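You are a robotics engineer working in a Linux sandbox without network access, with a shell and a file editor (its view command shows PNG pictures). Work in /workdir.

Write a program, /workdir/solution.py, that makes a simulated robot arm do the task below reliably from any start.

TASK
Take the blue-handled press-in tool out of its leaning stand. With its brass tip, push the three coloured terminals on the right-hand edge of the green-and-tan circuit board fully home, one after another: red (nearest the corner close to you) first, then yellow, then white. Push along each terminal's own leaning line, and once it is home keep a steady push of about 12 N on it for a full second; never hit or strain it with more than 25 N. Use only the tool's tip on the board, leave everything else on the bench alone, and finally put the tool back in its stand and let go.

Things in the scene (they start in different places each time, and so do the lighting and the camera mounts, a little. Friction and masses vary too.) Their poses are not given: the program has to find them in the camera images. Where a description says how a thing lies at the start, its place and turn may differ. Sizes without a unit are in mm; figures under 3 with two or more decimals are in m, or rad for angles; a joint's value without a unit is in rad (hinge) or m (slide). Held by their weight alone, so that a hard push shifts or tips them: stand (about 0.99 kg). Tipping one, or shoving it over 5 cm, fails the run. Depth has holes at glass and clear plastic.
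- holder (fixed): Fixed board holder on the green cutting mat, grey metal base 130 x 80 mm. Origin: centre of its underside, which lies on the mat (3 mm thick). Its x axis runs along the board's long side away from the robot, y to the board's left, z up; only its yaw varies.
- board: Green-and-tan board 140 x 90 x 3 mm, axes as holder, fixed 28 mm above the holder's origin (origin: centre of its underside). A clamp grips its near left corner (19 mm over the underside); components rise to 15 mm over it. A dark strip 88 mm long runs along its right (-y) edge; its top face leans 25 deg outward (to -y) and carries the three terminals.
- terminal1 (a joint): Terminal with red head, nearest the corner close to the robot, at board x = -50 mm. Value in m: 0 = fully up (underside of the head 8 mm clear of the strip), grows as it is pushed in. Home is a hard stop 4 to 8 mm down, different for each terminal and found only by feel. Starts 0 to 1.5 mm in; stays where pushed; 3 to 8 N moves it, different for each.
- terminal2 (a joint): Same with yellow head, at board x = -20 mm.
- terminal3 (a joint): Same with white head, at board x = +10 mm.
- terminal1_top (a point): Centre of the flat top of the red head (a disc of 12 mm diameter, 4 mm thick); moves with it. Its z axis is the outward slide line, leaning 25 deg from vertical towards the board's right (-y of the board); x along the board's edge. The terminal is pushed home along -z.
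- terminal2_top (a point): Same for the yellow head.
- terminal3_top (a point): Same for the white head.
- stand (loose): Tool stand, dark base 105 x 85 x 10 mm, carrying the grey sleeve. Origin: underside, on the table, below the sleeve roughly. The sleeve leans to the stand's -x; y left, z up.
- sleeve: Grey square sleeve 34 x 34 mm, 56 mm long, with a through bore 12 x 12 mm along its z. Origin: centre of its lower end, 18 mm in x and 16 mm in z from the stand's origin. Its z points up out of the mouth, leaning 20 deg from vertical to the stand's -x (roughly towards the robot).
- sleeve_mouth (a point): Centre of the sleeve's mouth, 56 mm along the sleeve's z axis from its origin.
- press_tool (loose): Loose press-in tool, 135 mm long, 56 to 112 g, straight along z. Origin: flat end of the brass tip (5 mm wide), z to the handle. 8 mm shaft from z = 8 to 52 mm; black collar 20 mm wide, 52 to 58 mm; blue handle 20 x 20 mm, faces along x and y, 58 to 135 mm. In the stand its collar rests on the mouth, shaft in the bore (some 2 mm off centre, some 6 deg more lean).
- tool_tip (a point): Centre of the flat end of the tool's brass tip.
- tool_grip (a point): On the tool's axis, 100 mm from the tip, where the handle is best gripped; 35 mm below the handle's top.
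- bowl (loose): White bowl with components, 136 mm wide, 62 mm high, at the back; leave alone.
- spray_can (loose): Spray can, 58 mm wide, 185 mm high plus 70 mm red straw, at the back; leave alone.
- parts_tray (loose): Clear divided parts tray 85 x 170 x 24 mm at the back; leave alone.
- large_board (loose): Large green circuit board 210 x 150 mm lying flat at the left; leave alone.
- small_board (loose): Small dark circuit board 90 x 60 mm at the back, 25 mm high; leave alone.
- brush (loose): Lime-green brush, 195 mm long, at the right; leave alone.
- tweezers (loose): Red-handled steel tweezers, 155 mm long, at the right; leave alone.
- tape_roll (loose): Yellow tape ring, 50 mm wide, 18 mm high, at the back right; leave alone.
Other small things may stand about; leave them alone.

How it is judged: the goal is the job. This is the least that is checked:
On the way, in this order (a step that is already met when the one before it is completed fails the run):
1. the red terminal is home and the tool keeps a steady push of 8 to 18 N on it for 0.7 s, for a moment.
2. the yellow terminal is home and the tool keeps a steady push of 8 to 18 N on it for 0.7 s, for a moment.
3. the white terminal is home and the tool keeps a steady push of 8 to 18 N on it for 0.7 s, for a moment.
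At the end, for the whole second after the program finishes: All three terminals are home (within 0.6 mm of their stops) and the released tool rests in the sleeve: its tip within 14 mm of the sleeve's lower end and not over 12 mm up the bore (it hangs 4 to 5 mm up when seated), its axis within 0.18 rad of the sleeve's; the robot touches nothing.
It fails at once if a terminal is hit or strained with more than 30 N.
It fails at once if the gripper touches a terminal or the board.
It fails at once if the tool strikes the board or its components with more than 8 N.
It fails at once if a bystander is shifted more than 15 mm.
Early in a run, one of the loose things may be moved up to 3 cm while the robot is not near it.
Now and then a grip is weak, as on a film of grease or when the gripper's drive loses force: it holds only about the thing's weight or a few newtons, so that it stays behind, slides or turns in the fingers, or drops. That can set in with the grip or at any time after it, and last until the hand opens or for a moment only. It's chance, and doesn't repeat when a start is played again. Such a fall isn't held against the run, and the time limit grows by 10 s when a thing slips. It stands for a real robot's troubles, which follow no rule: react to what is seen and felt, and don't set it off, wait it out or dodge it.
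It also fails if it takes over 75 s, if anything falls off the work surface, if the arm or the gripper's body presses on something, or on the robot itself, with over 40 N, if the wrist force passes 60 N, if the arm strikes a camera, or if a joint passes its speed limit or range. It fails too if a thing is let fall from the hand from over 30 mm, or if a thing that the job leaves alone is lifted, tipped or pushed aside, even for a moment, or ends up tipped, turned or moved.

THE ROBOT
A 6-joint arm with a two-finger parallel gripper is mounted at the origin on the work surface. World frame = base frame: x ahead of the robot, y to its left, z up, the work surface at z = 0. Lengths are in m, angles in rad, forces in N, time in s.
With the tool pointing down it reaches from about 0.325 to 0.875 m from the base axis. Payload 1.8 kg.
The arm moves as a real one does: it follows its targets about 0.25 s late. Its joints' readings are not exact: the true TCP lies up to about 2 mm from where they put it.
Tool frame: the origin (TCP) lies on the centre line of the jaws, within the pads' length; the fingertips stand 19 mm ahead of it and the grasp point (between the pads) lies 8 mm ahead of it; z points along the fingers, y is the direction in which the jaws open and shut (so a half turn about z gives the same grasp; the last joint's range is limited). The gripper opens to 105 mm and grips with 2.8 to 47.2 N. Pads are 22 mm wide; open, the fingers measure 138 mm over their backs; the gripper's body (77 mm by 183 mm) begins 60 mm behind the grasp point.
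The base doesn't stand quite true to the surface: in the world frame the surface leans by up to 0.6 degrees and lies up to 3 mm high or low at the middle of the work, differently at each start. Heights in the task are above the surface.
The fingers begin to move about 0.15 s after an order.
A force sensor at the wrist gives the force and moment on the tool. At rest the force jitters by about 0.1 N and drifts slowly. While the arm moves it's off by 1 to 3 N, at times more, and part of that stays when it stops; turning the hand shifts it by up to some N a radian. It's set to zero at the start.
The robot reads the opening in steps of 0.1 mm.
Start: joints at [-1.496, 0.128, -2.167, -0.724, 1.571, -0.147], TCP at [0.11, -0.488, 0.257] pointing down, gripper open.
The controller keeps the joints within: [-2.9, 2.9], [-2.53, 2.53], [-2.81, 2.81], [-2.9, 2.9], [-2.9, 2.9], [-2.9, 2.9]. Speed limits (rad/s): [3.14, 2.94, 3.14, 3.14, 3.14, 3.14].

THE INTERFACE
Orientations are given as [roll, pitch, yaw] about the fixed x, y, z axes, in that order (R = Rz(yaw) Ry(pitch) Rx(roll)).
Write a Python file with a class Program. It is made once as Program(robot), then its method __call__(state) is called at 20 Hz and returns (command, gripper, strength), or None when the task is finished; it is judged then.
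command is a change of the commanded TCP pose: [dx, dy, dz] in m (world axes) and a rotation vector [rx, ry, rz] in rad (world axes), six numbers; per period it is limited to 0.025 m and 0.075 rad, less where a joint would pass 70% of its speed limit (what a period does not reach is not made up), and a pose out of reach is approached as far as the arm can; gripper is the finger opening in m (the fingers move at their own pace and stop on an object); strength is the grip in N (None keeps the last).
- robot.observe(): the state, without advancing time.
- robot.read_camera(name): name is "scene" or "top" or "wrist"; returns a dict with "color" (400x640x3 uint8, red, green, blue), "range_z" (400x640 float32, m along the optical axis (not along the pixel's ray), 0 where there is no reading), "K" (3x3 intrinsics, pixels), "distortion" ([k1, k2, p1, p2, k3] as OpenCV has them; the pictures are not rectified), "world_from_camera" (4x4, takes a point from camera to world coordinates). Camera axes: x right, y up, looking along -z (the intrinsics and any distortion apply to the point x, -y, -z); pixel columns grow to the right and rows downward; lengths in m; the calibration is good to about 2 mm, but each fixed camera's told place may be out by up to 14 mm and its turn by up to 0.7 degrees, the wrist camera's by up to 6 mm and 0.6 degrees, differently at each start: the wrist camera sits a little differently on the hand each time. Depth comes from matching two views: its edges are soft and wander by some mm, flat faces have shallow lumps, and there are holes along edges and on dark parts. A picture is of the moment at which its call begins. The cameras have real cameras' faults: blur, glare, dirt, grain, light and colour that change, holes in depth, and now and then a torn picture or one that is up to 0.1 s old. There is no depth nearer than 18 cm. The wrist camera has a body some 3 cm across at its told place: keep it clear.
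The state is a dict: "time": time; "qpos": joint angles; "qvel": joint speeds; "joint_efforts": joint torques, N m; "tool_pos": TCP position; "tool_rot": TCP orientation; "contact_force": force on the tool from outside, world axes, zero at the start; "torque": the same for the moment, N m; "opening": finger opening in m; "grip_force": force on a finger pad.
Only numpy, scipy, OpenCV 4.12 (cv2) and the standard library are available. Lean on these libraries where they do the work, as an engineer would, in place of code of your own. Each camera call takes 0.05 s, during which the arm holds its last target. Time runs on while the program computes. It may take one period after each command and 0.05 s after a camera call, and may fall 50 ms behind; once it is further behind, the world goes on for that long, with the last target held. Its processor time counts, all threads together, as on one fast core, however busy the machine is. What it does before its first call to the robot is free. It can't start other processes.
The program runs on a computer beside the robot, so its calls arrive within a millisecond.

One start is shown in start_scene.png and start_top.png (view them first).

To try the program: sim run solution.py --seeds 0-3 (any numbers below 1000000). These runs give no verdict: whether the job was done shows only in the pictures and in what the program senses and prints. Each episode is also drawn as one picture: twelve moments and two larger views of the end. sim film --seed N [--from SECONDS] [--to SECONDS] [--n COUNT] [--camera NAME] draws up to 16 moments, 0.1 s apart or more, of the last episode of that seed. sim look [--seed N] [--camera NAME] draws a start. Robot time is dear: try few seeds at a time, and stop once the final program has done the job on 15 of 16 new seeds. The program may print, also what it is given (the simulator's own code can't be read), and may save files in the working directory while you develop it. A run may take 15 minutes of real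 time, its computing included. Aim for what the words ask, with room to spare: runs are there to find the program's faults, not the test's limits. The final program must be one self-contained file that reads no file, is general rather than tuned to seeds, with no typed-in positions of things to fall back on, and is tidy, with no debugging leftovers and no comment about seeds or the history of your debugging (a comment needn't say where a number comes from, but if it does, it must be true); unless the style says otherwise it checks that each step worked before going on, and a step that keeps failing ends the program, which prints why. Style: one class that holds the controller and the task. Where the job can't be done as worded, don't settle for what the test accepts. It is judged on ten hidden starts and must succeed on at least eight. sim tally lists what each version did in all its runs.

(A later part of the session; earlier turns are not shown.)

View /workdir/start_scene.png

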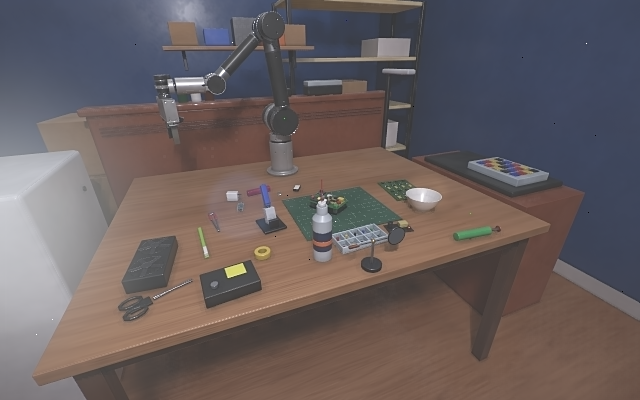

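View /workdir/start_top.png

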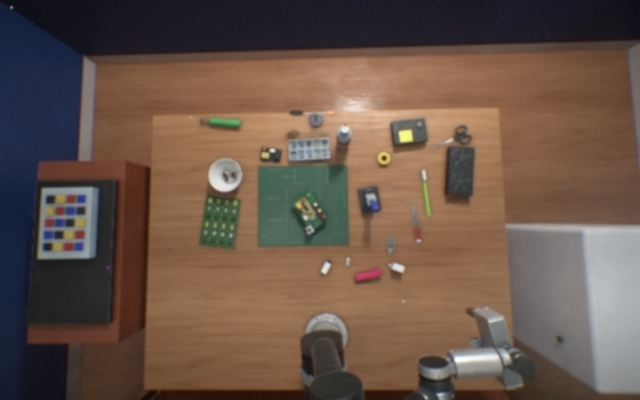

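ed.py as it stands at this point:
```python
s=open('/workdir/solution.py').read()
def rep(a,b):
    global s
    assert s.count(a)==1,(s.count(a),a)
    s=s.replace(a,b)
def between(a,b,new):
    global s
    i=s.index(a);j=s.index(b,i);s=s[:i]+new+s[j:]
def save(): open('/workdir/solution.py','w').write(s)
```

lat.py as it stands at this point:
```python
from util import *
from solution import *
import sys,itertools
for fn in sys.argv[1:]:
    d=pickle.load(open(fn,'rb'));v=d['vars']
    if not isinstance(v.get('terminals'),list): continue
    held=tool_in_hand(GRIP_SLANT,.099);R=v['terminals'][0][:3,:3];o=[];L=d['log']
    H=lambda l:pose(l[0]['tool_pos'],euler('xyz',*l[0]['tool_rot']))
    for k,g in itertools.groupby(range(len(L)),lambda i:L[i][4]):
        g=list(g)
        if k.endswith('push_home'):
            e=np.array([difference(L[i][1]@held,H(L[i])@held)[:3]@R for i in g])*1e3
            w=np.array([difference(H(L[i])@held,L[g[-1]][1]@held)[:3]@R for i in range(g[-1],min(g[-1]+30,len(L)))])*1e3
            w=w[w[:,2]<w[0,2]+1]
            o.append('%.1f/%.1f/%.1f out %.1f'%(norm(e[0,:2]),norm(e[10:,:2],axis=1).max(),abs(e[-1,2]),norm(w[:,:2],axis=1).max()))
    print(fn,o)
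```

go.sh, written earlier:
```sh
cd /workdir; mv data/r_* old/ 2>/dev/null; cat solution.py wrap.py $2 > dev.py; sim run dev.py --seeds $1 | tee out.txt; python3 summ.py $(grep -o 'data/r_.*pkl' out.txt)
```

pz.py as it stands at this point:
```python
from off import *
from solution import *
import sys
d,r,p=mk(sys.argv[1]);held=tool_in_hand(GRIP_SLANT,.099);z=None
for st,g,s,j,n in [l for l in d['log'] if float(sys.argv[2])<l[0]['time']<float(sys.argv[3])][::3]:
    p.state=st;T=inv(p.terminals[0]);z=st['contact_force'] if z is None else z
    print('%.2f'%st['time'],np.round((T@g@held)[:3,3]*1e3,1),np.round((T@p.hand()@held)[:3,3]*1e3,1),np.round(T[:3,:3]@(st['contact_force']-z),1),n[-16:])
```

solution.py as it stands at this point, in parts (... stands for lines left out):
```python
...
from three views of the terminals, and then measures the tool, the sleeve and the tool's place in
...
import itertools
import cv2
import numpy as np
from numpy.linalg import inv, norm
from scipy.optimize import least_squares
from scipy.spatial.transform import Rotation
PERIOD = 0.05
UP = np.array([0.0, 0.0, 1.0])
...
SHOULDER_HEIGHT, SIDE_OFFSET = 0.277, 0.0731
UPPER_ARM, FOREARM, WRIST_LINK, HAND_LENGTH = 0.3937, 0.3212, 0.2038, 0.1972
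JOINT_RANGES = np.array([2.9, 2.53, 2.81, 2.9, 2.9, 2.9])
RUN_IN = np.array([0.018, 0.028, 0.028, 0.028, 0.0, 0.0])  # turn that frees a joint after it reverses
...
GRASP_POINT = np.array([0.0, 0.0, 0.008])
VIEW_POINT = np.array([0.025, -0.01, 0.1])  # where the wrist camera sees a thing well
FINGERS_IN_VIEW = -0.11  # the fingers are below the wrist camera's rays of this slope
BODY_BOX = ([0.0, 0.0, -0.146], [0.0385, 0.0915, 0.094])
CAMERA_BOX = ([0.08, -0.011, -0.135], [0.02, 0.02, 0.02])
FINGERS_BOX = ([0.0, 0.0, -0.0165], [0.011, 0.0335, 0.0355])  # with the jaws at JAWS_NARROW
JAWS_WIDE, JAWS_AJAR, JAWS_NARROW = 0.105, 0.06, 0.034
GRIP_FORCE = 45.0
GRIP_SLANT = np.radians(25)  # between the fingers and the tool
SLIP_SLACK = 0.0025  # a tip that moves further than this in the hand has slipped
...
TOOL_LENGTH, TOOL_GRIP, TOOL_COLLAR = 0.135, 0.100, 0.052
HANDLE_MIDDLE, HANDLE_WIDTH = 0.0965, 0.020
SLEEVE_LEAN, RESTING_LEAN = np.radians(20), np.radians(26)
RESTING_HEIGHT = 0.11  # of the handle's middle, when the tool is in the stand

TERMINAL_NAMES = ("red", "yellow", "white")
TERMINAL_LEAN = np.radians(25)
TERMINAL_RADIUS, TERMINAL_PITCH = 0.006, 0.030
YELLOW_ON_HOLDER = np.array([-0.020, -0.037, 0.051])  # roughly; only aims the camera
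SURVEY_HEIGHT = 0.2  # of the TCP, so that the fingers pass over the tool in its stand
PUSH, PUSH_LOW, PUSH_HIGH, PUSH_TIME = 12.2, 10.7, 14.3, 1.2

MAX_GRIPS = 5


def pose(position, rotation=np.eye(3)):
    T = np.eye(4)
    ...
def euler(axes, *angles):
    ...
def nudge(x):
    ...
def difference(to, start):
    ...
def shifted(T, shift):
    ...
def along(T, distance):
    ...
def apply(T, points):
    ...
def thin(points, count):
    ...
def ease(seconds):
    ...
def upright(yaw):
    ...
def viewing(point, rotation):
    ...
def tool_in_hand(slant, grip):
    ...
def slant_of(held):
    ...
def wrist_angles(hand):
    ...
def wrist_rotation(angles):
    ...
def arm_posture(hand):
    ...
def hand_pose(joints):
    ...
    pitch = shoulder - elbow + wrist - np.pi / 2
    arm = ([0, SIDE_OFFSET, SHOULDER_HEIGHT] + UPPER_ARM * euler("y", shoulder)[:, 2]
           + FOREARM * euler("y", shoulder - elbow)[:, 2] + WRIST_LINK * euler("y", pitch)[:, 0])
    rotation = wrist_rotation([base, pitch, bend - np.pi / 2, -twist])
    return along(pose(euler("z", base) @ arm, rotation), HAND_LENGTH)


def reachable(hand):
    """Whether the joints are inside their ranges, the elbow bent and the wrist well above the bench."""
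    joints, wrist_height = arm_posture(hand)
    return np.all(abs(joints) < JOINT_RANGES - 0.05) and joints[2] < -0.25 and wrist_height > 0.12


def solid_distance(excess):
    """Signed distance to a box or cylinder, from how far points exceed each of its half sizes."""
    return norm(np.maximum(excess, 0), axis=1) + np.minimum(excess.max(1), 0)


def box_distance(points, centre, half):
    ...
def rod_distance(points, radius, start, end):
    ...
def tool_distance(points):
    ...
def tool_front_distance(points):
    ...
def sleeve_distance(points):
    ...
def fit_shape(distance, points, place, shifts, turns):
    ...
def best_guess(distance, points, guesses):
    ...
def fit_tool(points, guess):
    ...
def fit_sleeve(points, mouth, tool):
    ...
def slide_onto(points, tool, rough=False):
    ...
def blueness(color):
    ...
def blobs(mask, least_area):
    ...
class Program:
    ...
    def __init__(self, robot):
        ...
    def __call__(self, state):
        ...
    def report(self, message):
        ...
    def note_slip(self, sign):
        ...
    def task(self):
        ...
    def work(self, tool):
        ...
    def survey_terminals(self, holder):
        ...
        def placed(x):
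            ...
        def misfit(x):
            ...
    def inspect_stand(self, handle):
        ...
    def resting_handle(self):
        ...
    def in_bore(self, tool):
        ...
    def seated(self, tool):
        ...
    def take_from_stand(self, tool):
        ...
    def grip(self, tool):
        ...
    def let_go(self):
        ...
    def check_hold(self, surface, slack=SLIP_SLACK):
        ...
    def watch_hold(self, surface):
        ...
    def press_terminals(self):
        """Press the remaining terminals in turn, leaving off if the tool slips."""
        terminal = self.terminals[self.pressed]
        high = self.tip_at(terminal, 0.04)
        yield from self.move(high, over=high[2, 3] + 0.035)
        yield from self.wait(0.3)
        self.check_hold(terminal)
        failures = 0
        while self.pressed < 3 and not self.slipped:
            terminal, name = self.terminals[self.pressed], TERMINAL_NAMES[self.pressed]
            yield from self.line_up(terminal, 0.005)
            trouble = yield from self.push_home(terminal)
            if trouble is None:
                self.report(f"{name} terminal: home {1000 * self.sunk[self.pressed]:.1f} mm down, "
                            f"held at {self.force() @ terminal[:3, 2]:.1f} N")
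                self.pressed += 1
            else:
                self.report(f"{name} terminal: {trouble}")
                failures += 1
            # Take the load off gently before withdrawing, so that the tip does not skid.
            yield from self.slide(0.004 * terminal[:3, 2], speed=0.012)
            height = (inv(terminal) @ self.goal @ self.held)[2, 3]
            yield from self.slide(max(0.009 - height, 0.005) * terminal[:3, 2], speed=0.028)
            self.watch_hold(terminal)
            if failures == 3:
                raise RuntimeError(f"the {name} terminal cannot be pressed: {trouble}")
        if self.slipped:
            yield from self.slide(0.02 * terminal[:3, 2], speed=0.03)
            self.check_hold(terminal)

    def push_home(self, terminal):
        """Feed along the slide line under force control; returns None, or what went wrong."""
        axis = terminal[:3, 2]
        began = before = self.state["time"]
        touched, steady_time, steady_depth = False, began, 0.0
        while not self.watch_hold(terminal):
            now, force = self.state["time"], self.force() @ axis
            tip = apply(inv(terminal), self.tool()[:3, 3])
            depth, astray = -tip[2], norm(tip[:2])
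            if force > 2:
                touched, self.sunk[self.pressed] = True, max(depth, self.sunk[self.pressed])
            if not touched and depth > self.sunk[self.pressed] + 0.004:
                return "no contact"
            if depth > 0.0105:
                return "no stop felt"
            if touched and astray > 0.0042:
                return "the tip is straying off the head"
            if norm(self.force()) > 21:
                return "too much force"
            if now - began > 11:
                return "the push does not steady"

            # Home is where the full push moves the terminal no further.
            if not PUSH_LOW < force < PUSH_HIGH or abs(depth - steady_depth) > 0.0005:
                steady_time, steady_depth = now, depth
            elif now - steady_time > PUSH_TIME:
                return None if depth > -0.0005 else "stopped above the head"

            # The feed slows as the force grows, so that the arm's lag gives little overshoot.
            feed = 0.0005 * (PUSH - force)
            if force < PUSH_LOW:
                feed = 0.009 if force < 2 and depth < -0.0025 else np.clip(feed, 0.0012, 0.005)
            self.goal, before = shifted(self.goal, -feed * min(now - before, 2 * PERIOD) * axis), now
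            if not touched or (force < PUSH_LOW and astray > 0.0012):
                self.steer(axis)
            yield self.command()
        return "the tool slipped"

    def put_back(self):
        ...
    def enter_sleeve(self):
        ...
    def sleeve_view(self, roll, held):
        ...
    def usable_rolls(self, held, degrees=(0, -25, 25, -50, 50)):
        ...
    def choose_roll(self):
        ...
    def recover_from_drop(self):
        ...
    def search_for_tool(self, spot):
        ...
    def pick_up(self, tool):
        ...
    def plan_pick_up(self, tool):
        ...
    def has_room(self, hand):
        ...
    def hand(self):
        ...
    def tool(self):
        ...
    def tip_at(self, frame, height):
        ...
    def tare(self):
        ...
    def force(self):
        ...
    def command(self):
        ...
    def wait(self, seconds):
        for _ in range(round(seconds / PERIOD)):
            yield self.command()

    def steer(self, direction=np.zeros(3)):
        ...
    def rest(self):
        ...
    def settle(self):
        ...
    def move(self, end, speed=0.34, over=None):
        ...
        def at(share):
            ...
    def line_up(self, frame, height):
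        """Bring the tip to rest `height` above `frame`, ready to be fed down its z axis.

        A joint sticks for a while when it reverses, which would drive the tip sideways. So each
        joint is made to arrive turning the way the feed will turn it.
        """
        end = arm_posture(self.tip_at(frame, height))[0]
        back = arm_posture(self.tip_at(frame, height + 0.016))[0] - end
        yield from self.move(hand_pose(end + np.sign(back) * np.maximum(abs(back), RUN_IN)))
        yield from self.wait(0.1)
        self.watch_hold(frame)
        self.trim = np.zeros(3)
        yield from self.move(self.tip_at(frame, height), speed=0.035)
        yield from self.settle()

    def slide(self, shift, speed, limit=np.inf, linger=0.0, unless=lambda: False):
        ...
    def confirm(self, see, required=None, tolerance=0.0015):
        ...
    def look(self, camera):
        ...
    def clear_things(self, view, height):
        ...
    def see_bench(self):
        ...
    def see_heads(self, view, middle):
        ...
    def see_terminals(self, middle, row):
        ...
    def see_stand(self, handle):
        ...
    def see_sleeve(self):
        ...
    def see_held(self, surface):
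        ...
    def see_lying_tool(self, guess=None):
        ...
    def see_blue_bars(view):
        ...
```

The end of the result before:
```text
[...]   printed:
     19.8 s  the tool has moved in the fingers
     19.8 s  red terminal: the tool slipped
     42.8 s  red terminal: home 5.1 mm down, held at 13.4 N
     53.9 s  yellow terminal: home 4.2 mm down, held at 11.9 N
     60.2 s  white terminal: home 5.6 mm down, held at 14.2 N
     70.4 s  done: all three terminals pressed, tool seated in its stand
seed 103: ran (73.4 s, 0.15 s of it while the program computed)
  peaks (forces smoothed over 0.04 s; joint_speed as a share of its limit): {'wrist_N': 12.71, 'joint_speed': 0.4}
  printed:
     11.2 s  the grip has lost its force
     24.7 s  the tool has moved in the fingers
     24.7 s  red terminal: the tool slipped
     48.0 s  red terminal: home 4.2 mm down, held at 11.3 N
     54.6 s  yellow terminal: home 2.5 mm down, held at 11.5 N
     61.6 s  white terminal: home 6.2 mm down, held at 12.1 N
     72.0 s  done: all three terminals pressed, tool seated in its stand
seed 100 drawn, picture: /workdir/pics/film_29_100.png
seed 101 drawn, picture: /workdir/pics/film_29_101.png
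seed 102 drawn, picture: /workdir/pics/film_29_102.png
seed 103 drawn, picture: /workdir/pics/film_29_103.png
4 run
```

```bash
cd /workdir; bash go.sh 100; sed -i 's/\]\[::3\]/][::2]/; s/T\[:3,:3\]@(st/T[:3,:3]@(st/' pz.py; python3 pz.py data/r_*.pkl 23 30 | cut -c1-90
```

View /workdir/f.png

```text
seed 100: ran (47.63 s, 0.08 s of it while the program computed)
  peaks (forces smoothed over 0.04 s; joint_speed as a share of its limit): {'wrist_N': 13.89, 'joint_speed': 0.39}
  printed:
       mount [ 0.0043  0.0004  0.0025  0.0066 -0.003   0.0006] mouth [ 0.5141 -0.2273  0.067 ] aim err [-0.0019 -0.0048 -0.0036]
       8.7 tool in sleeve [ 0.0035 -0.0001 -0.0506  0.007  -0.1032  0.0489] stand moved [0. 0. 0.]
     20.6 s  red terminal: home 4.9 mm down, held at 12.9 N
     28.9 s  yellow terminal: home 3.7 mm down, held at 12.6 N
     35.8 s  white terminal: home 6.4 mm down, held at 13.6 N
       46.2 tool in sleeve [ 0.0035 -0.0001 -0.0505  0.0163 -0.1033  0.0148] stand moved [0.0002 0.0011 0.0152]
     46.2 s  done: all three terminals pressed, tool seated in its stand
    /workdir/data/r_21100205.pkl
seed 100 drawn, picture: /workdir/pics/film_30_100.png
1 run
data/r_21100205.pkl
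   take_from_stand 3.3 | push 17.2-20.5 hold 11.0..13.1 peak 13.5 after 4.7 | push 23.4-28.8 hold 12.1..12.6 peak 13.0 after 7.2 | push 31.8-35.6 hold 11.9..13.8 peak 14.2 after 6.7 | enter_sleeve 0.7 | put_back 1.1
23.05 [  0.8 -29.1   6. ] [  0.7 -29.7   8.5] [0. 0. 0.] settle/rest/wait
23.15 [  0.8 -29.1   6. ] [  0.9 -29.4   7.6] [ 0.3 -0.3  0.1] e_up/settle/rest
23.25 [  0.8 -29.1   6. ] [  0.9 -29.3   7.5] [ 0.2 -0.1  0.3] s/line_up/settle
23.35 [  0.8 -29.1   6. ] [  1.  -29.3   7.4] [ 0.2 -0.2  0.5] s/line_up/settle
23.45 [  0.8 -29.1   6. ] [  1.  -29.2   7.1] [0.3 0.1 0.3] minals/push_home
23.60 [  0.8 -29.1   4.6] [  1.  -29.    6.5] [ 0.3 -0.1  0.4] minals/push_home
23.70 [  0.8 -29.1   3.7] [  0.9 -29.    6.2] [ 0.1 -0.1  0.4] minals/push_home
23.85 [  0.8 -29.1   2.4] [  0.9 -29.    5.1] [ 0.2 -0.4  0.3] minals/push_home
23.95 [  0.8 -29.1   1.5] [  0.8 -28.9   4.3] [ 0.2 -0.2  0.2] minals/push_home
24.05 [  0.8 -29.1   0.6] [  0.8 -29.    3.5] [ 0.2 -0.5  0.3] minals/push_home
24.20 [  0.8 -29.1  -0.2] [  0.8 -29.    2. ] [0.2 0.  0.5] minals/push_home
24.30 [  0.8 -29.1  -0.7] [  0.7 -29.3   1.6] [0.4 0.7 3.2] minals/push_home
24.45 [  0.8 -29.1  -1.1] [  0.5 -30.    1.4] [0.5 1.6 7.4] minals/push_home
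24.55 [  0.8 -29.1  -1.4] [  0.4 -30.1   1. ] [0.6 1.7 7.3] minals/push_home
24.65 [  0.8 -29.1  -1.7] [  0.4 -30.1   0.6] [0.8 1.8 7. ] minals/push_home
24.80 [  0.8 -29.1  -2. ] [  0.5 -30.    0. ] [0.7 1.6 7.2] minals/push_home
24.90 [  0.8 -29.1  -2.3] [  0.5 -30.   -0.2] [0.8 1.6 7.3] minals/push_home
25.05 [  0.8 -29.1  -2.7] [  0.4 -30.   -0.6] [0.6 1.6 7.3] minals/push_home
25.15 [  0.8 -29.1  -3. ] [  0.5 -30.   -0.9] [0.8 1.6 7.2] minals/push_home
25.25 [  0.8 -29.1  -3.2] [  0.4 -30.   -1.1] [0.7 1.7 7.3] minals/push_home
25.40 [  0.8 -29.1  -3.6] [  0.4 -30.   -1.5] [0.8 1.7 7.2] minals/push_home
25.50 [  0.8 -29.1  -3.9] [  0.5 -30.   -1.8] [0.7 1.6 7.5] minals/push_home
25.65 [  0.8 -29.1  -4.3] [  0.5 -30.   -2.2] [0.9 1.6 7.2] minals/push_home
25.75 [  0.8 -29.1  -4.5] [  0.5 -30.   -2.5] [0.8 1.7 7.1] minals/push_home
25.85 [  0.8 -29.1  -4.8] [  0.4 -30.2  -2.5] [0.6 1.6 7.8] minals/push_home
26.00 [  0.8 -29.1  -5. ] [  0.3 -30.5  -2.6] [0.9 2.1 9.4] minals/push_home
26.10 [  0.8 -29.1  -5.2] [  0.3 -30.7  -2.6] [0.6 1.7 9.4] minals/push_home
26.25 [  0.8 -29.1  -5.4] [  0.3 -30.9  -2.6] [0.3 0.6 9.8] minals/push_home
26.35 [  0.8 -29.1  -5.5] [  0.3 -30.8  -2.6] [0.2 0.1 9.9] minals/push_home
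26.45 [  0.8 -29.1  -5.6] [  0.4 -30.8  -2.7] [-0.2 -0.3 10.1] minals/push_home
26.60 [  0.8 -29.1  -5.8] [  0.4 -30.7  -2.6] [-0.3 -1.1 10.5] minals/push_home
26.70 [  0.8 -29.1  -5.9] [  0.4 -30.6  -2.6] [-0.3 -1.4 11. ] minals/push_home
26.85 [  0.8 -29.1  -6. ] [  0.4 -30.5  -2.6] [-0.6 -2.3 11.3] minals/push_home
26.95 [  0.8 -29.1  -6.1] [  0.5 -30.5  -2.7] [-0.7 -2.6 11.4] minals/push_home
27.05 [  0.8 -29.1  -6.1] [  0.5 -30.4  -2.6] [-0.7 -2.9 11.4] minals/push_home
27.20 [  0.8 -29.1  -6.2] [  0.5 -30.4  -2.6] [-0.8 -3.  11.1] minals/push_home
27.30 [  0.8 -29.1  -6.3] [  0.5 -30.4  -2.6] [-0.8 -2.9 11.1] minals/push_home
27.45 [  0.8 -29.1  -6.4] [  0.5 -30.4  -2.6] [-0.9 -2.9 11.1] minals/push_home
27.55 [  0.8 -29.1  -6.5] [  0.6 -30.4  -2.6] [-0.8 -2.9 10.8] minals/push_home
27.65 [  0.8 -29.1  -6.6] [  0.5 -30.4  -2.6] [-0.8 -3.1 10.8] minals/push_home
27.80 [  0.8 -29.1  -6.6] [  0.6 -30.2  -2.7] [-0.3 -2.1 12.6] minals/push_home
27.90 [  0.8 -29.1  -6.6] [  0.6 -30.2  -2.7] [-0.4 -2.3 12.8] minals/push_home
28.05 [  0.8 -29.1  -6.6] [  0.6 -30.2  -2.7] [-0.6 -2.5 12.7] minals/push_home
28.15 [  0.8 -29.1  -6.6] [  0.6 -30.2  -2.7] [-0.6 -2.6 12.8] minals/push_home
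28.25 [  0.8 -29.1  -6.6] [  0.6 -30.2  -2.7] [-0.6 -2.6 12.7] minals/push_home
28.40 [  0.8 -29.1  -6.6] [  0.6 -30.2  -2.7] [-0.7 -2.7 12.8] minals/push_home
28.50 [  0.8 -29.1  -6.5] [  0.6 -30.2  -2.7] [-0.7 -2.7 12.9] minals/push_home
28.65 [  0.8 -29.1  -6.5] [  0.6 -30.2  -2.7] [-0.6 -2.7 12.8] minals/push_home
28.75 [  0.8 -29.1  -6.5] [  0.6 -30.2  -2.7] [-0.6 -2.7 12.8] minals/push_home
28.85 [  0.8 -29.1  -6.1] [  0.6 -30.2  -2.7] [-0.6 -2.7 12.9] _terminals/slide
29.00 [  0.8 -29.1  -4.8] [  0.6 -30.2  -2.7] [-0.5 -2.8 12.7] _terminals/slide
29.10 [  0.8 -29.1  -3.5] [  0.6 -30.2  -2.7] [-0.5 -2.6 12.8] _terminals/slide
29.20 [  0.8 -29.1  -2.5] [  0.6 -30.2  -2.7] [-0.7 -2.8 12.8] _terminals/slide
29.30 [  0.8 -29.1  -0.3] [  0.6 -30.1  -2.7] [-0.7 -2.7 12.9] _terminals/slide
29.40 [  0.8 -29.1   2.9] [  0.8 -29.8  -2.7] [-1.1 -3.  11.4] _terminals/slide
29.50 [  0.8 -29.1   6.2] [  1.5 -28.6  -2.5] [-0.7 -1.9  7.5] _terminals/slide
29.60 [  0.8 -29.1   9.2] [  2.7 -26.2  -2.4] [-0.4 -0.6  3.5] _terminals/slide
29.70 [  0.7 -30.3  10.6] [  4.4 -23.4  -1.6] [ 0.4 -0.1 -0.2] als/line_up/move
29.85 [  0.2 -36.2  13.5] [  4.3 -21.4   2.9] [ 0.1  0.4 -0.1] als/line_up/move
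29.95 [ -0.5 -43.   17. ] [  3.1 -23.4   6.6] [ 0.2 -0.4 -0.4] als/line_up/move
```

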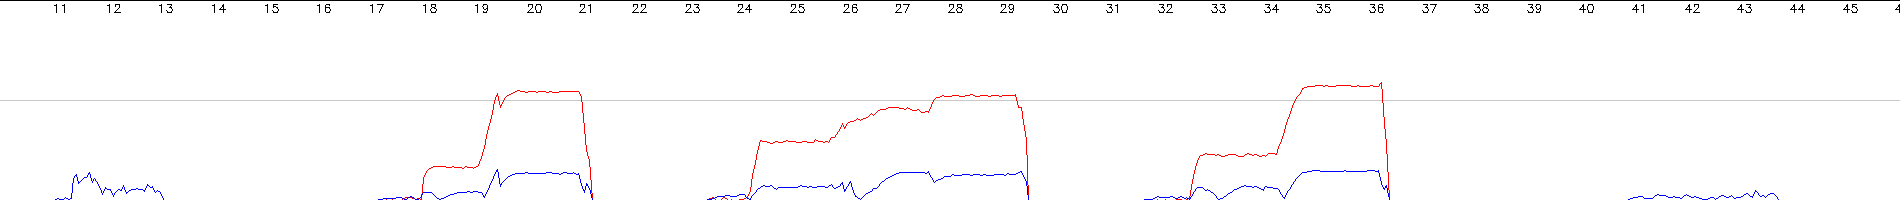

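```bash
cd /workdir; python3 - <<'E'
from ed import *
between("            # The feed slows as","            yield self.command()\n        return \"the tool slipped\"",'''            forces.append(force)
            feed = push_feed(force, force - forces[-4], depth)
            self.goal, before = shifted(self.goal, -feed * min(now - before, 2 * PERIOD) * axis), now
            if not touched or (force < 9 and astray > 0.0022):
                self.steer(axis)
''')
rep("        touched, steady_time, steady_depth = False, began, 0.0\n","        touched, steady_time, steady_depth, forces = False, began, 0.0, [0.0] * 3\n")
rep("def solid_distance(",'''def push_feed(force, rise, depth):
    """Feed rate of a push. The arm lags, so a force that has just risen by `rise` will rise further."""
    coming = force + 1.5 * max(rise, 0)
    if force > PUSH_HIGH:
        return -0.0025
    if coming > PUSH - 0.6:
        return 0.0
    if force < 2 and depth < -0.0025:
        return 0.009
    return np.clip(0.0005 * (PUSH - coming), 0.0008, 0.004)


def solid_distance(''')
rep("= 12.2, 10.7, 14.3, 1.2","= 12.0, 10.5, 14.5, 1.2")
rep("def reachable(",'''def backed_off(hand, shift, least):
    """The hand pose moved by `shift`, but with each joint turning that way by at least `least`."""
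    joints = arm_posture(hand)[0]
    turns = arm_posture(shifted(hand, shift))[0] - joints
    return hand_pose(joints + np.sign(turns) * np.maximum(abs(turns), least))


def reachable(''')
between("        end = arm_posture(self.tip_at(frame, height))[0]","        yield from self.wait(0.1)\n        self.watch_hold(frame)",'''        yield from self.move(backed_off(self.tip_at(frame, height), 0.016 * frame[:3, 2], RUN_IN))
''')
between("            # Take the load off gently","            height = (inv(terminal)",'''            # Bring all joints to the point of reversing first, so that the tip skids less.
            yield from self.move(backed_off(self.goal, 0.003 * terminal[:3, 2], 0.4 * RUN_IN))
''')
save()
E
bash go.sh 100-102; python3 lat.py data/r_*.pkl
```

View /workdir/f.png

```text
seed 100: ran (68.95 s, 0.2 s of it while the program computed)
  peaks (forces smoothed over 0.04 s; joint_speed as a share of its limit): {'wrist_N': 11.94, 'joint_speed': 0.39}
  printed:
       mount [ 0.0043  0.0004  0.0025  0.0066 -0.003   0.0006] mouth [ 0.5141 -0.2273  0.067 ] aim err [-0.0019 -0.0048 -0.0036]
       8.7 tool in sleeve [ 0.0035 -0.0001 -0.0506  0.007  -0.1032  0.0489] stand moved [0. 0. 0.]
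     19.1 s  the tool has moved in the fingers
     19.1 s  red terminal: the tool slipped
       30.1 tool in sleeve [ 0.0033  0.0021 -0.0506  0.0227 -0.1017  0.0077] stand moved [-0.0002  0.0004  0.0087]
     42.5 s  red terminal: home 4.7 mm down, held at 12.0 N
     50.2 s  yellow terminal: home 3.5 mm down, held at 12.1 N
     57.2 s  white terminal: home 6.2 mm down, held at 12.0 N
       67.5 tool in sleeve [ 0.0032 -0.0007 -0.0505  0.0393 -0.0982 -0.1123] stand moved [-0.0004  0.0026  0.0089]
     67.5 s  done: all three terminals pressed, tool seated in its stand
    /workdir/data/r_21281084.pkl
seed 101: ran (51.41 s, 0.16 s of it while the program computed)
  peaks (forces smoothed over 0.04 s; joint_speed as a share of its limit): {'wrist_N': 12.06, 'joint_speed': 0.37}
  printed:
       mount [ 0.0032 -0.0009  0.0018  0.0022  0.0032  0.0011] mouth [ 0.49   -0.2044  0.0658] aim err [ 0.0057 -0.0059 -0.0047]
       8.9 tool in sleeve [ 0.0042  0.0005 -0.0501  0.0062 -0.1206 -0.015 ] stand moved [0. 0. 0.]
     23.0 s  red terminal: home 4.6 mm down, held at 11.2 N
     31.2 s  yellow terminal: home 4.0 mm down, held at 11.6 N
     38.8 s  white terminal: home 5.6 mm down, held at 11.6 N
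       49.9 tool in sleeve [ 0.0044 -0.0006 -0.0502 -0.0034 -0.1221  0.0307] stand moved [-0.      0.001  -0.0102]
     49.9 s  done: all three terminals pressed, tool seated in its stand
    /workdir/data/r_21232237.pkl
seed 102: ran (46.7 s, 0.2 s of it while the program computed)
  peaks (forces smoothed over 0.04 s; joint_speed as a share of its limit): {'wrist_N': 14.28, 'joint_speed': 0.44}
  printed:
       mount [-0.0009 -0.0007 -0.003  -0.0037 -0.0031 -0.0008] mouth [ 0.5277 -0.3512  0.0619] aim err [-0.0048 -0.0068 -0.0087]
       9.1 tool in sleeve [ 0.0025 -0.0007 -0.0503 -0.0071 -0.0965  0.008 ] stand moved [0. 0. 0.]
     21.2 s  red terminal: home 4.4 mm down, held at 13.7 N
     28.8 s  yellow terminal: home 3.4 mm down, held at 12.2 N
     35.2 s  white terminal: home 4.8 mm down, held at 12.1 N
       45.1 tool in sleeve [ 0.0026 -0.0021 -0.0502  0.0046 -0.099  -0.0651] stand moved [ 0.0005  0.0021 -0.009 ]
     45.1 s  done: all three terminals pressed, tool seated in its stand
    /workdir/data/r_21230205.pkl
seed 100 drawn, picture: /workdir/pics/film_33_100.png
seed 101 drawn, picture: /workdir/pics/film_33_101.png
seed 102 drawn, picture: /workdir/pics/film_33_102.png
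3 run
data/r_21281084.pkl
   take_from_stand 2.9 | push 17.2-19.0 hold -0.1..3.1 peak 3.2 after 0.5 | enter_sleeve 0.8 | put_back 1.4 | take_from_stand 3.0 | push 38.6-42.4 hold 11.3..12.1 peak 12.4 after 2.8 | push 45.1-50.1 hold 11.4..12.1 peak 12.6 after -0.8 | push 52.9-57.1 hold 11.6..12.1 peak 12.4 after 2.6 | enter_sleeve 0.8 | put_back 0.9
data/r_21232237.pkl
   take_from_stand 2.9 | push 18.5-22.9 hold 10.6..11.3 peak 12.7 after 4.9 | push 25.6-31.2 hold 10.7..11.8 peak 12.8 after 8.9 | push 34.0-38.7 hold 10.6..11.6 peak 12.6 after 5.4 | enter_sleeve 0.6 | put_back 1.2
data/r_21230205.pkl
   take_from_stand 4.1 | push 17.9-21.1 hold 10.8..13.8 peak 14.4 after 2.3 | push 23.9-28.7 hold 10.6..12.3 peak 12.8 after 1.8 | push 31.4-35.2 hold 11.5..12.2 peak 12.5 after -0.7 | enter_sleeve 0.8 | put_back 4.2
data/r_21230205.pkl ['0.2/0.8/1.2 out 0.8', '0.1/2.3/2.4 out 2.4', '0.2/0.8/0.9 out 1.3']
data/r_21232237.pkl ['0.4/1.2/2.9 out 1.3', '0.4/1.9/4.0 out 1.9', '0.5/0.8/2.1 out 0.9']
data/r_21281084.pkl ['0.2/0.5/1.6 out 0.4', '0.1/1.0/1.4 out 1.0', '0.1/2.4/2.7 out 2.4', '0.3/0.8/1.1 out 0.6']
```

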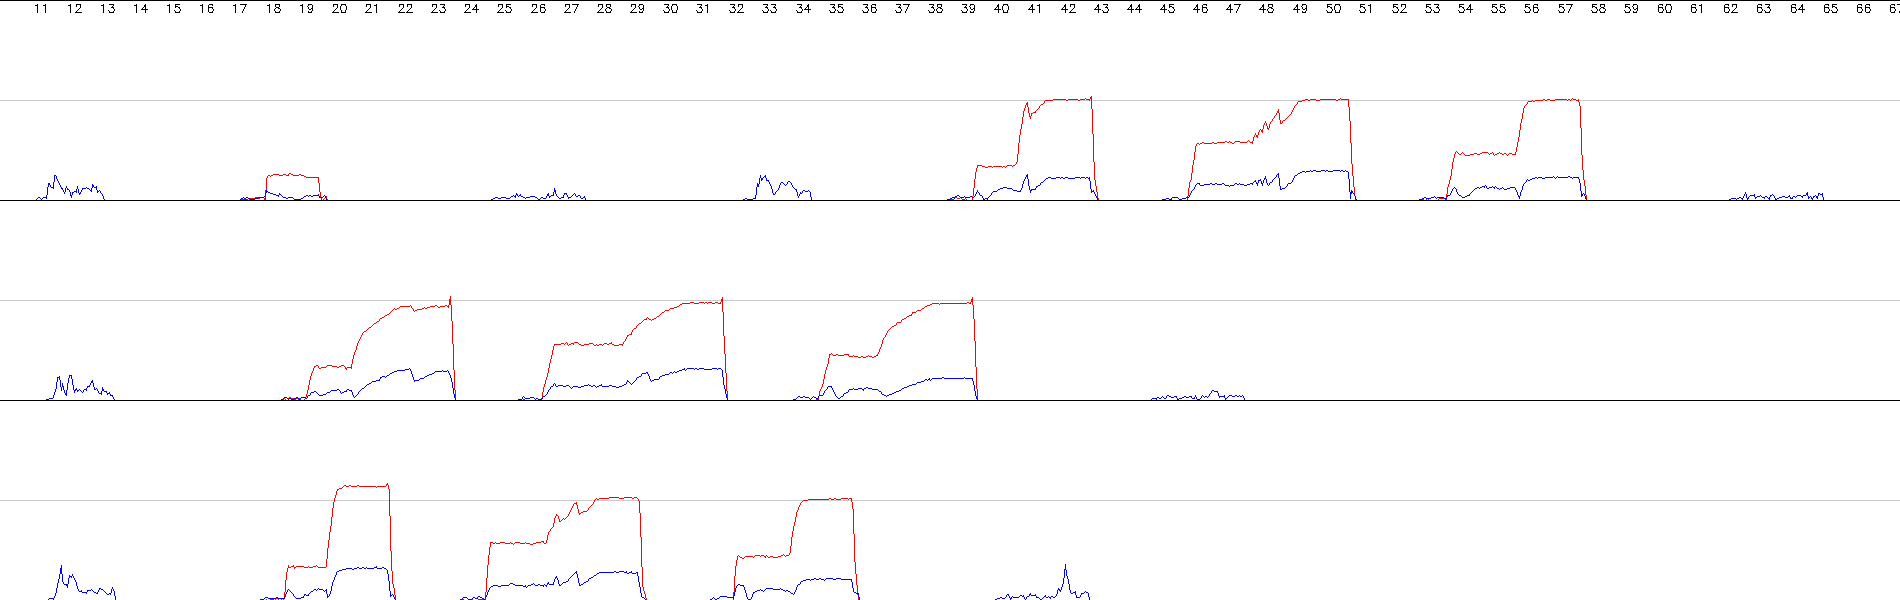

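```bash
cd /workdir; md5sum solution.py; sim run solution.py --seeds 200-203 | tee fin1.txt
```

```bash
cd /workdir; sed -n 370,720p solution.py
```

```text
af0689783fbd1b0c08c6785ae854015b  solution.py
seed 200: ran (51.05 s)
  peaks (forces smoothed over 0.04 s; joint_speed as a share of its limit): {'wrist_N': 11.88, 'joint_speed': 0.37}
  printed:
     23.4 s  red terminal: home 5.0 mm down, held at 11.5 N
     32.1 s  yellow terminal: home 2.5 mm down, held at 12.6 N
     39.5 s  white terminal: home 5.5 mm down, held at 11.7 N
     49.7 s  done: all three terminals pressed, tool seated in its stand
seed 201: ran (52.75 s)
  peaks (forces smoothed over 0.04 s; joint_speed as a share of its limit): {'wrist_N': 11.79, 'joint_speed': 0.36}
  printed:
     23.1 s  red terminal: home 5.8 mm down, held at 11.6 N
     33.2 s  yellow terminal: home 4.7 mm down, held at 12.3 N
     40.9 s  white terminal: home 6.2 mm down, held at 11.5 N
     51.4 s  done: all three terminals pressed, tool seated in its stand
seed 202: ran (52.01 s, 0.06 s of it while the program computed)
  peaks (forces smoothed over 0.04 s; joint_speed as a share of its limit): {'wrist_N': 12.3, 'joint_speed': 0.37}
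  printed:
     23.4 s  red terminal: home 4.0 mm down, held at 11.2 N
     31.8 s  yellow terminal: home 3.3 mm down, held at 10.7 N
     40.5 s  white terminal: home 5.8 mm down, held at 12.5 N
     50.7 s  done: all three terminals pressed, tool seated in its stand
seed 203: ran (49.71 s, 0.06 s of it while the program computed)
  peaks (forces smoothed over 0.04 s; joint_speed as a share of its limit): {'wrist_N': 12.47, 'joint_speed': 0.39}
  printed:
     21.9 s  red terminal: home 4.1 mm down, held at 13.0 N
     30.0 s  yellow terminal: home 3.1 mm down, held at 11.6 N
     37.8 s  white terminal: home 6.8 mm down, held at 10.9 N
     48.4 s  done: all three terminals pressed, tool seated in its stand
seed 200 drawn, picture: /workdir/pics/film_37_200.png
seed 201 drawn, picture: /workdir/pics/film_37_201.png
seed 202 drawn, picture: /workdir/pics/film_37_202.png
seed 203 drawn, picture: /workdir/pics/film_37_203.png
4 run
```

```text
            sightings.append((self.hand(), apply(inv(self.hand()), tops[:, :3, 3])))
            if len(sightings) >= 3:
                fit = least_squares(misfit, np.zeros(6))
                if abs(fit.fun).max() < 0.002:
                    break
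        else:
            raise RuntimeError("cannot get three views of the terminals that agree")
        self.mount_fix = nudge(fit.x)
        tops = placed(fit.x).mean(0)
        x, y, _ = tops[2] - tops[0]
        self.terminals = [pose(top, euler("yz", -TERMINAL_LEAN, np.arctan2(x, -y))) for top in tops]

    def inspect_stand(self, handle):
        """Look at the stand from above `handle`; returns the pose of the tool in it, or None."""
        self.jaws = JAWS_WIDE
        for yaw in (0.0, -0.6):
            view = viewing(handle, upright(yaw))
            yield from self.move(view, over=view[2, 3])
            yield from self.rest()
            found = self.confirm(lambda: self.see_stand(handle), tolerance=0.003)
            if found is not None:
                tool, self.mouth = found
                return tool
        return None

    def resting_handle(self):
        return apply(self.mouth, [-0.007, 0.0, HANDLE_MIDDLE - TOOL_COLLAR])

    def in_bore(self, tool):
        x, y, z = apply(inv(self.mouth), tool[:3, 3])
        return max(abs(x), abs(y)) < 0.008 and z < -0.002

    def seated(self, tool):
        return self.in_bore(tool) and apply(inv(self.mouth), tool[:3, 3])[2] < 0.005 - TOOL_COLLAR

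    def take_from_stand(self, tool):
        self.jaws = JAWS_AJAR
        yield from self.move(tool @ inv(tool_in_hand(GRIP_SLANT, TOOL_GRIP)), over=self.goal[2, 3])
        yield from self.grip(tool)
        out = yield from self.slide(apply(self.mouth, 0.02 * UP) - tool[:3, 3], speed=0.035, limit=12,
                                    unless=lambda: self.slipped)
        yield from self.wait(0.25)
        self.check_hold(self.mouth, slack=0.007)  # it shifts a little as the jaws close
        if not out or self.in_bore(self.tool()):
            self.note_slip("the tool has not come out of the sleeve")

    def grip(self, tool):
        """Close the jaws on the handle, and check the opening and the force."""
        yield from self.settle()
        ajar = self.jaws
        for _ in range(3):
            self.jaws = 0.0
            yield from self.wait(0.6)
            if (abs(self.state["opening"] - HANDLE_WIDTH) < 0.003
                    and self.state["grip_force"] > 0.6 * GRIP_FORCE):
                self.held = inv(self.hand()) @ tool
                self.holding, self.slipped = True, False
                return
            self.report("poor grip, closing the jaws anew")
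            self.jaws = ajar
            yield from self.wait(0.6)
        raise RuntimeError("the jaws do not close firmly on the handle")

    def let_go(self):
        self.holding, self.held, self.jaws = False, np.eye(4), JAWS_WIDE

    def check_hold(self, surface, slack=SLIP_SLACK):
        """Measure the tool's place in the fingers; `surface` is the face under its tip."""
        seen = self.confirm(lambda: self.see_held(surface))
        if seen is None:
            self.note_slip("the tool's place in the fingers cannot be seen")
            return
        if norm(difference(seen, self.held)[:3]) > slack:
            self.note_slip("the tool has moved in the fingers")
        self.held = seen

    def watch_hold(self, surface):
        """Whether the tool has slipped, with a glance at it a few times a second."""
        if self.state["time"] - self.last_look > 0.27:
            seen = self.see_held(surface)
            if seen is not None and norm(difference(seen, self.held)[:3]) > SLIP_SLACK + 0.0005:
                self.check_hold(surface)
        return self.slipped

    def press_terminals(self):
        """Press the remaining terminals in turn, leaving off if the tool slips."""
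        terminal = self.terminals[self.pressed]
        high = self.tip_at(terminal, 0.04)
        yield from self.move(high, over=high[2, 3] + 0.035)
        yield from self.wait(0.3)
        self.check_hold(terminal)
        failures = 0
        while self.pressed < 3 and not self.slipped:
            terminal, name = self.terminals[self.pressed], TERMINAL_NAMES[self.pressed]
            yield from self.line_up(terminal, 0.005)
            trouble = yield from self.push_home(terminal)
            if trouble is None:
                self.report(f"{name} terminal: home {1000 * self.sunk[self.pressed]:.1f} mm down, "
                            f"held at {self.force() @ terminal[:3, 2]:.1f} N")
                self.pressed += 1
            else:
                self.report(f"{name} terminal: {trouble}")
                failures += 1
            # Bring all joints to the point of reversing first, so that the tip skids less.
            yield from self.move(backed_off(self.goal, 0.003 * terminal[:3, 2], 0.4 * RUN_IN))
            height = (inv(terminal) @ self.goal @ self.held)[2, 3]
            yield from self.slide(max(0.009 - height, 0.005) * terminal[:3, 2], speed=0.028)
            self.watch_hold(terminal)
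            if failures == 3:
                raise RuntimeError(f"the {name} terminal cannot be pressed: {trouble}")
        if self.slipped:
            yield from self.slide(0.02 * terminal[:3, 2], speed=0.03)
            self.check_hold(terminal)

    def push_home(self, terminal):
        """Feed along the slide line under force control; returns None, or what went wrong."""
        axis = terminal[:3, 2]
        began = before = self.state["time"]
        touched, steady_time, steady_depth, forces = False, began, 0.0, [0.0] * 3
        while not self.watch_hold(terminal):
            now, force = self.state["time"], self.force() @ axis
            tip = apply(inv(terminal), self.tool()[:3, 3])
            depth, astray = -tip[2], norm(tip[:2])
            if force > 2:
                touched, self.sunk[self.pressed] = True, max(depth, self.sunk[self.pressed])
            if not touched and depth > self.sunk[self.pressed] + 0.004:
                return "no contact"
            if depth > 0.0105:
                return "no stop felt"
            if touched and astray > 0.0042:
                return "the tip is straying off the head"
            if norm(self.force()) > 21:
                return "too much force"
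            if now - began > 11:
                return "the push does not steady"

            # Home is where the full push moves the terminal no further.
            if not PUSH_LOW < force < PUSH_HIGH or abs(depth - steady_depth) > 0.0005:
                steady_time, steady_depth = now, depth
            elif now - steady_time > PUSH_TIME:
                return None if depth > -0.0005 else "stopped above the head"

            forces.append(force)
            feed = push_feed(force, force - forces[-4], depth)
            self.goal, before = shifted(self.goal, -feed * min(now - before, 2 * PERIOD) * axis), now
            if not touched or (force < 9 and astray > 0.0022):
                self.steer(axis)
            yield self.command()
        return "the tool slipped"

    def put_back(self):
        """Lower the tool into the sleeve, let go, and draw the hand off the handle."""
        speed = 0.018  # a tool that slipped in the bore may meet the mouth earlier than expected
        if not self.in_bore(self.tool()):
            yield from self.enter_sleeve()
            speed = 0.032
        # Aim the middle of the shaft at the middle of the bore, with the collar just short of the mouth.
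        seat = along(self.mouth, 0.002 - TOOL_COLLAR / 2)
        shift = difference(seat, along(self.goal @ self.held, TOOL_COLLAR / 2))[:3]
        yield from self.slide(shift, speed, limit=6, linger=0.15)
        self.let_go()
        yield from self.wait(0.45)
        yield from self.move(shifted(self.goal, 0.065 * self.mouth[:3, 2]))

    def enter_sleeve(self):
        """Measure the sleeve and the tool anew, and feel the tip into the bore."""
        roll = self.choose_roll()
        for offset in (0.0, 0.0025, -0.0025, 0.0):
            view = self.sleeve_view(roll, self.held)
            far = norm(difference(self.mouth, self.tool())[:2]) > 0.06
            yield from self.move(view, over=max(view[2, 3] + 0.02, 0.21) if far else None)
            yield from self.rest()
            mouth = self.confirm(self.see_sleeve)
            if mouth is None:
                self.report("cannot make out the sleeve, feeling for it where it was last seen")
            else:
                self.mouth = mouth
            self.check_hold(self.mouth)
            entry = self.mouth @ roll @ pose([offset, 0, 0])
            yield from self.line_up(entry, 0.006)
            if (yield from self.slide(-0.017 * entry[:3, 2], speed=0.014, limit=4, linger=0.15)):
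                self.watch_hold(self.mouth)
                if self.in_bore(self.tool()):
                    return
            self.report("the tip missed the bore")
            yield from self.slide(0.028 * entry[:3, 2], speed=0.025, linger=0.2)
        raise RuntimeError("the tip does not enter the sleeve")

    def sleeve_view(self, roll, held):
        """Hand pose with the tip over the mouth, drawn back until the camera has depth there."""
        back = max(0.085 - held[2, 3], 0)
        return along(along(self.mouth @ roll, 0.022 if back else 0.035) @ inv(held), -back)

    def usable_rolls(self, held, degrees=(0, -25, 25, -50, 50)):
        """Turns of the tool about the sleeve's axis with which the hand can put it back."""
        for angle in np.radians(degrees):
            roll = pose(np.zeros(3), euler("z", angle))
            seated = along(self.mouth @ roll, -TOOL_COLLAR) @ inv(held)
            if self.has_room(seated) and self.has_room(self.sleeve_view(roll, held)):
                yield roll

    def choose_roll(self):
        """A tool that swings in the fingers is brought in jaws first, so that a jaw makes it lean."""
        swung = slant_of(self.held) < GRIP_SLANT - 0.08
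        sideways = self.usable_rolls(self.held, (-90, 90) if swung else ())
        return next(itertools.chain(sideways, self.usable_rolls(self.held)), np.eye(4))

    # ------------------------------------------------------------------ a dropped tool

    def recover_from_drop(self):
        self.report("the tool has left the fingers")
        self.holding = False
        spot = self.state["tool_pos"]
        yield from self.move(shifted(self.goal, 0.03 * UP))
        self.let_go()
        tool = yield from self.search_for_tool(spot)
        yield from self.work(tool)

    def search_for_tool(self, spot):
        """Pose of the tool, looked for around `spot`, the stand and the board."""
        yaw = np.arctan2(self.goal[1, 0], self.goal[0, 0])
        for (x, y, _), turn in ((spot, yaw), (self.mouth[:3, 3], 0.0),
                                (self.terminals[1][:3, 3], -0.8)):
            view = viewing([x, y, 0.14], upright(turn))
            yield from self.move(view, over=view[2, 3])
            yield from self.rest()
            if self.see_stand(self.resting_handle()) is not None:
                tool = yield from self.inspect_stand(self.resting_handle())
            else:
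                tool = self.confirm(self.see_lying_tool, tolerance=0.004)
            if tool is not None:
                return tool
        raise RuntimeError("cannot find the tool")

    def pick_up(self, tool):
        """Lift the tool from where it lies, with a grip that lets it go back into the stand."""
        grasp = self.plan_pick_up(tool)
        for _ in range(2):
            yield from self.move(along(grasp, -0.085), over=max(self.goal[2, 3], 0.12))
            yield from self.rest()
            tool = self.confirm(lambda: self.see_lying_tool(tool), "the dropped tool", tolerance=0.002)
            grasp = self.plan_pick_up(tool)
            if norm(difference(grasp, self.goal)[3:]) < 0.3:
                break
        self.jaws = JAWS_NARROW
        yield from self.move(along(grasp, -0.03))
        yield from self.settle()
        yield from self.slide(0.03 * grasp[:3, 2], speed=0.025, limit=4, linger=0.15)
        if norm(difference(grasp, self.goal)[:3]) > 0.005:
            yield from self.move(along(grasp, -0.085))
            raise RuntimeError("the fingers meet something beside the dropped tool")
        yield from self.grip(tool)
        # The jaws square the handle and centre it between them.
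        middle = apply(self.held, HANDLE_MIDDLE * UP) * [1, 0, 1]
        self.held = shifted(tool_in_hand(slant_of(self.held), HANDLE_MIDDLE), middle - GRASP_POINT)
        # Back first: the tip may lie under the edge of the board.
        yield from self.move(shifted(self.goal, 0.008 * (UP + tool[:3, 2])))
        yield from self.move(shifted(self.goal, 0.1 * UP))

    def plan_pick_up(self, tool):
        """The hand pose most in line with the tool for which the hand touches nothing else."""
        view = self.look("wrist")
        points = np.vstack([view["points"][view["smooth"]], self.clear_things(view, tool[2, 3] + 0.005)])
        points = points[norm(points - apply(tool, HANDLE_MIDDLE * UP), axis=1) < 0.08]
        others = thin(points[tool_distance(apply(inv(tool), points)) > 0.004], 8000)
        for slant, rise, grip in itertools.product(np.radians([50, 60, 70, 80, 90]), (0.010, 0.013),
                                                   (0.085, 0.095, 0.105, 0.115, 0.076)):
            held = tool_in_hand(slant, grip) @ pose([-rise, 0, 0])
            grasp = tool @ inv(held)
            if (np.sum(box_distance(apply(inv(grasp), others), *FINGERS_BOX) < 0.0025) < 3
                    and self.has_room(grasp) and next(self.usable_rolls(held), None) is not None):
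                return grasp
        raise RuntimeError("the dropped tool lies where it cannot be gripped safely")

    def has_room(self, hand):
        local = apply(inv(hand), self.clutter)
        return reachable(hand) and all(np.sum(box_distance(local, *box) < 0.01) < 2
                                       for box in (BODY_BOX, CAMERA_BOX))

    # ------------------------------------------------------------------ motion

    def hand(self):
        return pose(self.state["tool_pos"], euler("xyz", *self.state["tool_rot"]))

    def tool(self):
        return self.hand() @ self.held

    def tip_at(self, frame, height):
        """Hand pose that lines the held tool up with `frame`, its tip `height` along the z axis."""
        return along(frame, height) @ inv(self.held)

    def tare(self):
        self.force_zero = np.array(self.state["contact_force"])

    def force(self):
        return self.state["contact_force"] - self.force_zero

    def command(self):
        target = shifted(self.goal, self.trim)
        change, self.sent = difference(target, self.sent), target
        return change, self.jaws, GRIP_FORCE

    def wait(self, seconds):
        for _ in range(round(seconds / PERIOD)):
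            yield self.command()

    def steer(self, direction=np.zeros(3)):
        """Trim away the error of the tip (or the empty hand) across `direction`; returns its size."""
        error = difference(self.goal @ self.held, self.tool())[:3]
        error -= (error @ direction) * direction
        self.trim = np.clip(self.trim + 0.12 * np.clip(error, -0.0015, 0.0015), -0.006, 0.006)
        return norm(error)

    def rest(self):
        """Wait until the arm has caught up with its goal and all but stopped."""
        yield from self.wait(0.3)
        for _ in range(12):
            if abs(self.state["qvel"]).max() < 0.02 and norm(difference(self.goal, self.hand())[:3]) < 0.003:
                break
            yield self.command()

    def settle(self):
        """Come to rest on the goal, and zero the force there."""
        yield from self.rest()
        for _ in range(5):
            if self.steer() < 0.0012:
                break
            yield self.command()
        self.tare()

    def move(self, end, speed=0.34, over=None):
        """Free move: straight, or in an arc drawn towards the height `over`."""
        a, d = self.goal[:3, 3], end[:3, 3]
        b, c = (a, d) if over is None else (np.r_[a[:2], over], np.r_[d[:2], over])
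        u = np.linspace(0, 1, 100)[:, None]
        path = (1 - u) ** 3 * a + 3 * u * (1 - u) * ((1 - u) * b + u * c) + u ** 3 * d
        covered = np.r_[0, np.cumsum(norm(np.diff(path, axis=0), axis=1))]
        length, first, last = covered[-1], wrist_angles(self.goal), wrist_angles(end)

        def at(share):
            position = [np.interp(share * length, covered, coordinate) for coordinate in path.T]
            return pose(position, wrist_rotation(first + share * (last - first)))

        # The eighth of the way with the most turn, of the hand or of a joint, limits the pace.
        marks = [at(share) for share in np.linspace(0, 1, 9)]
        turn = 8 * max(norm(difference(*pair)[3:]) for pair in itertools.pairwise(marks))
        swing = 8 * abs(np.diff([arm_posture(mark)[0] for mark in marks], axis=0)).max()
        seconds = max(length / speed, turn / 1.1, swing / 1.4, np.sqrt(length / 0.11), np.sqrt(turn / 0.8))
        if length > 0.06:
            self.trim = np.zeros(3)
        for share in ease(seconds):
```

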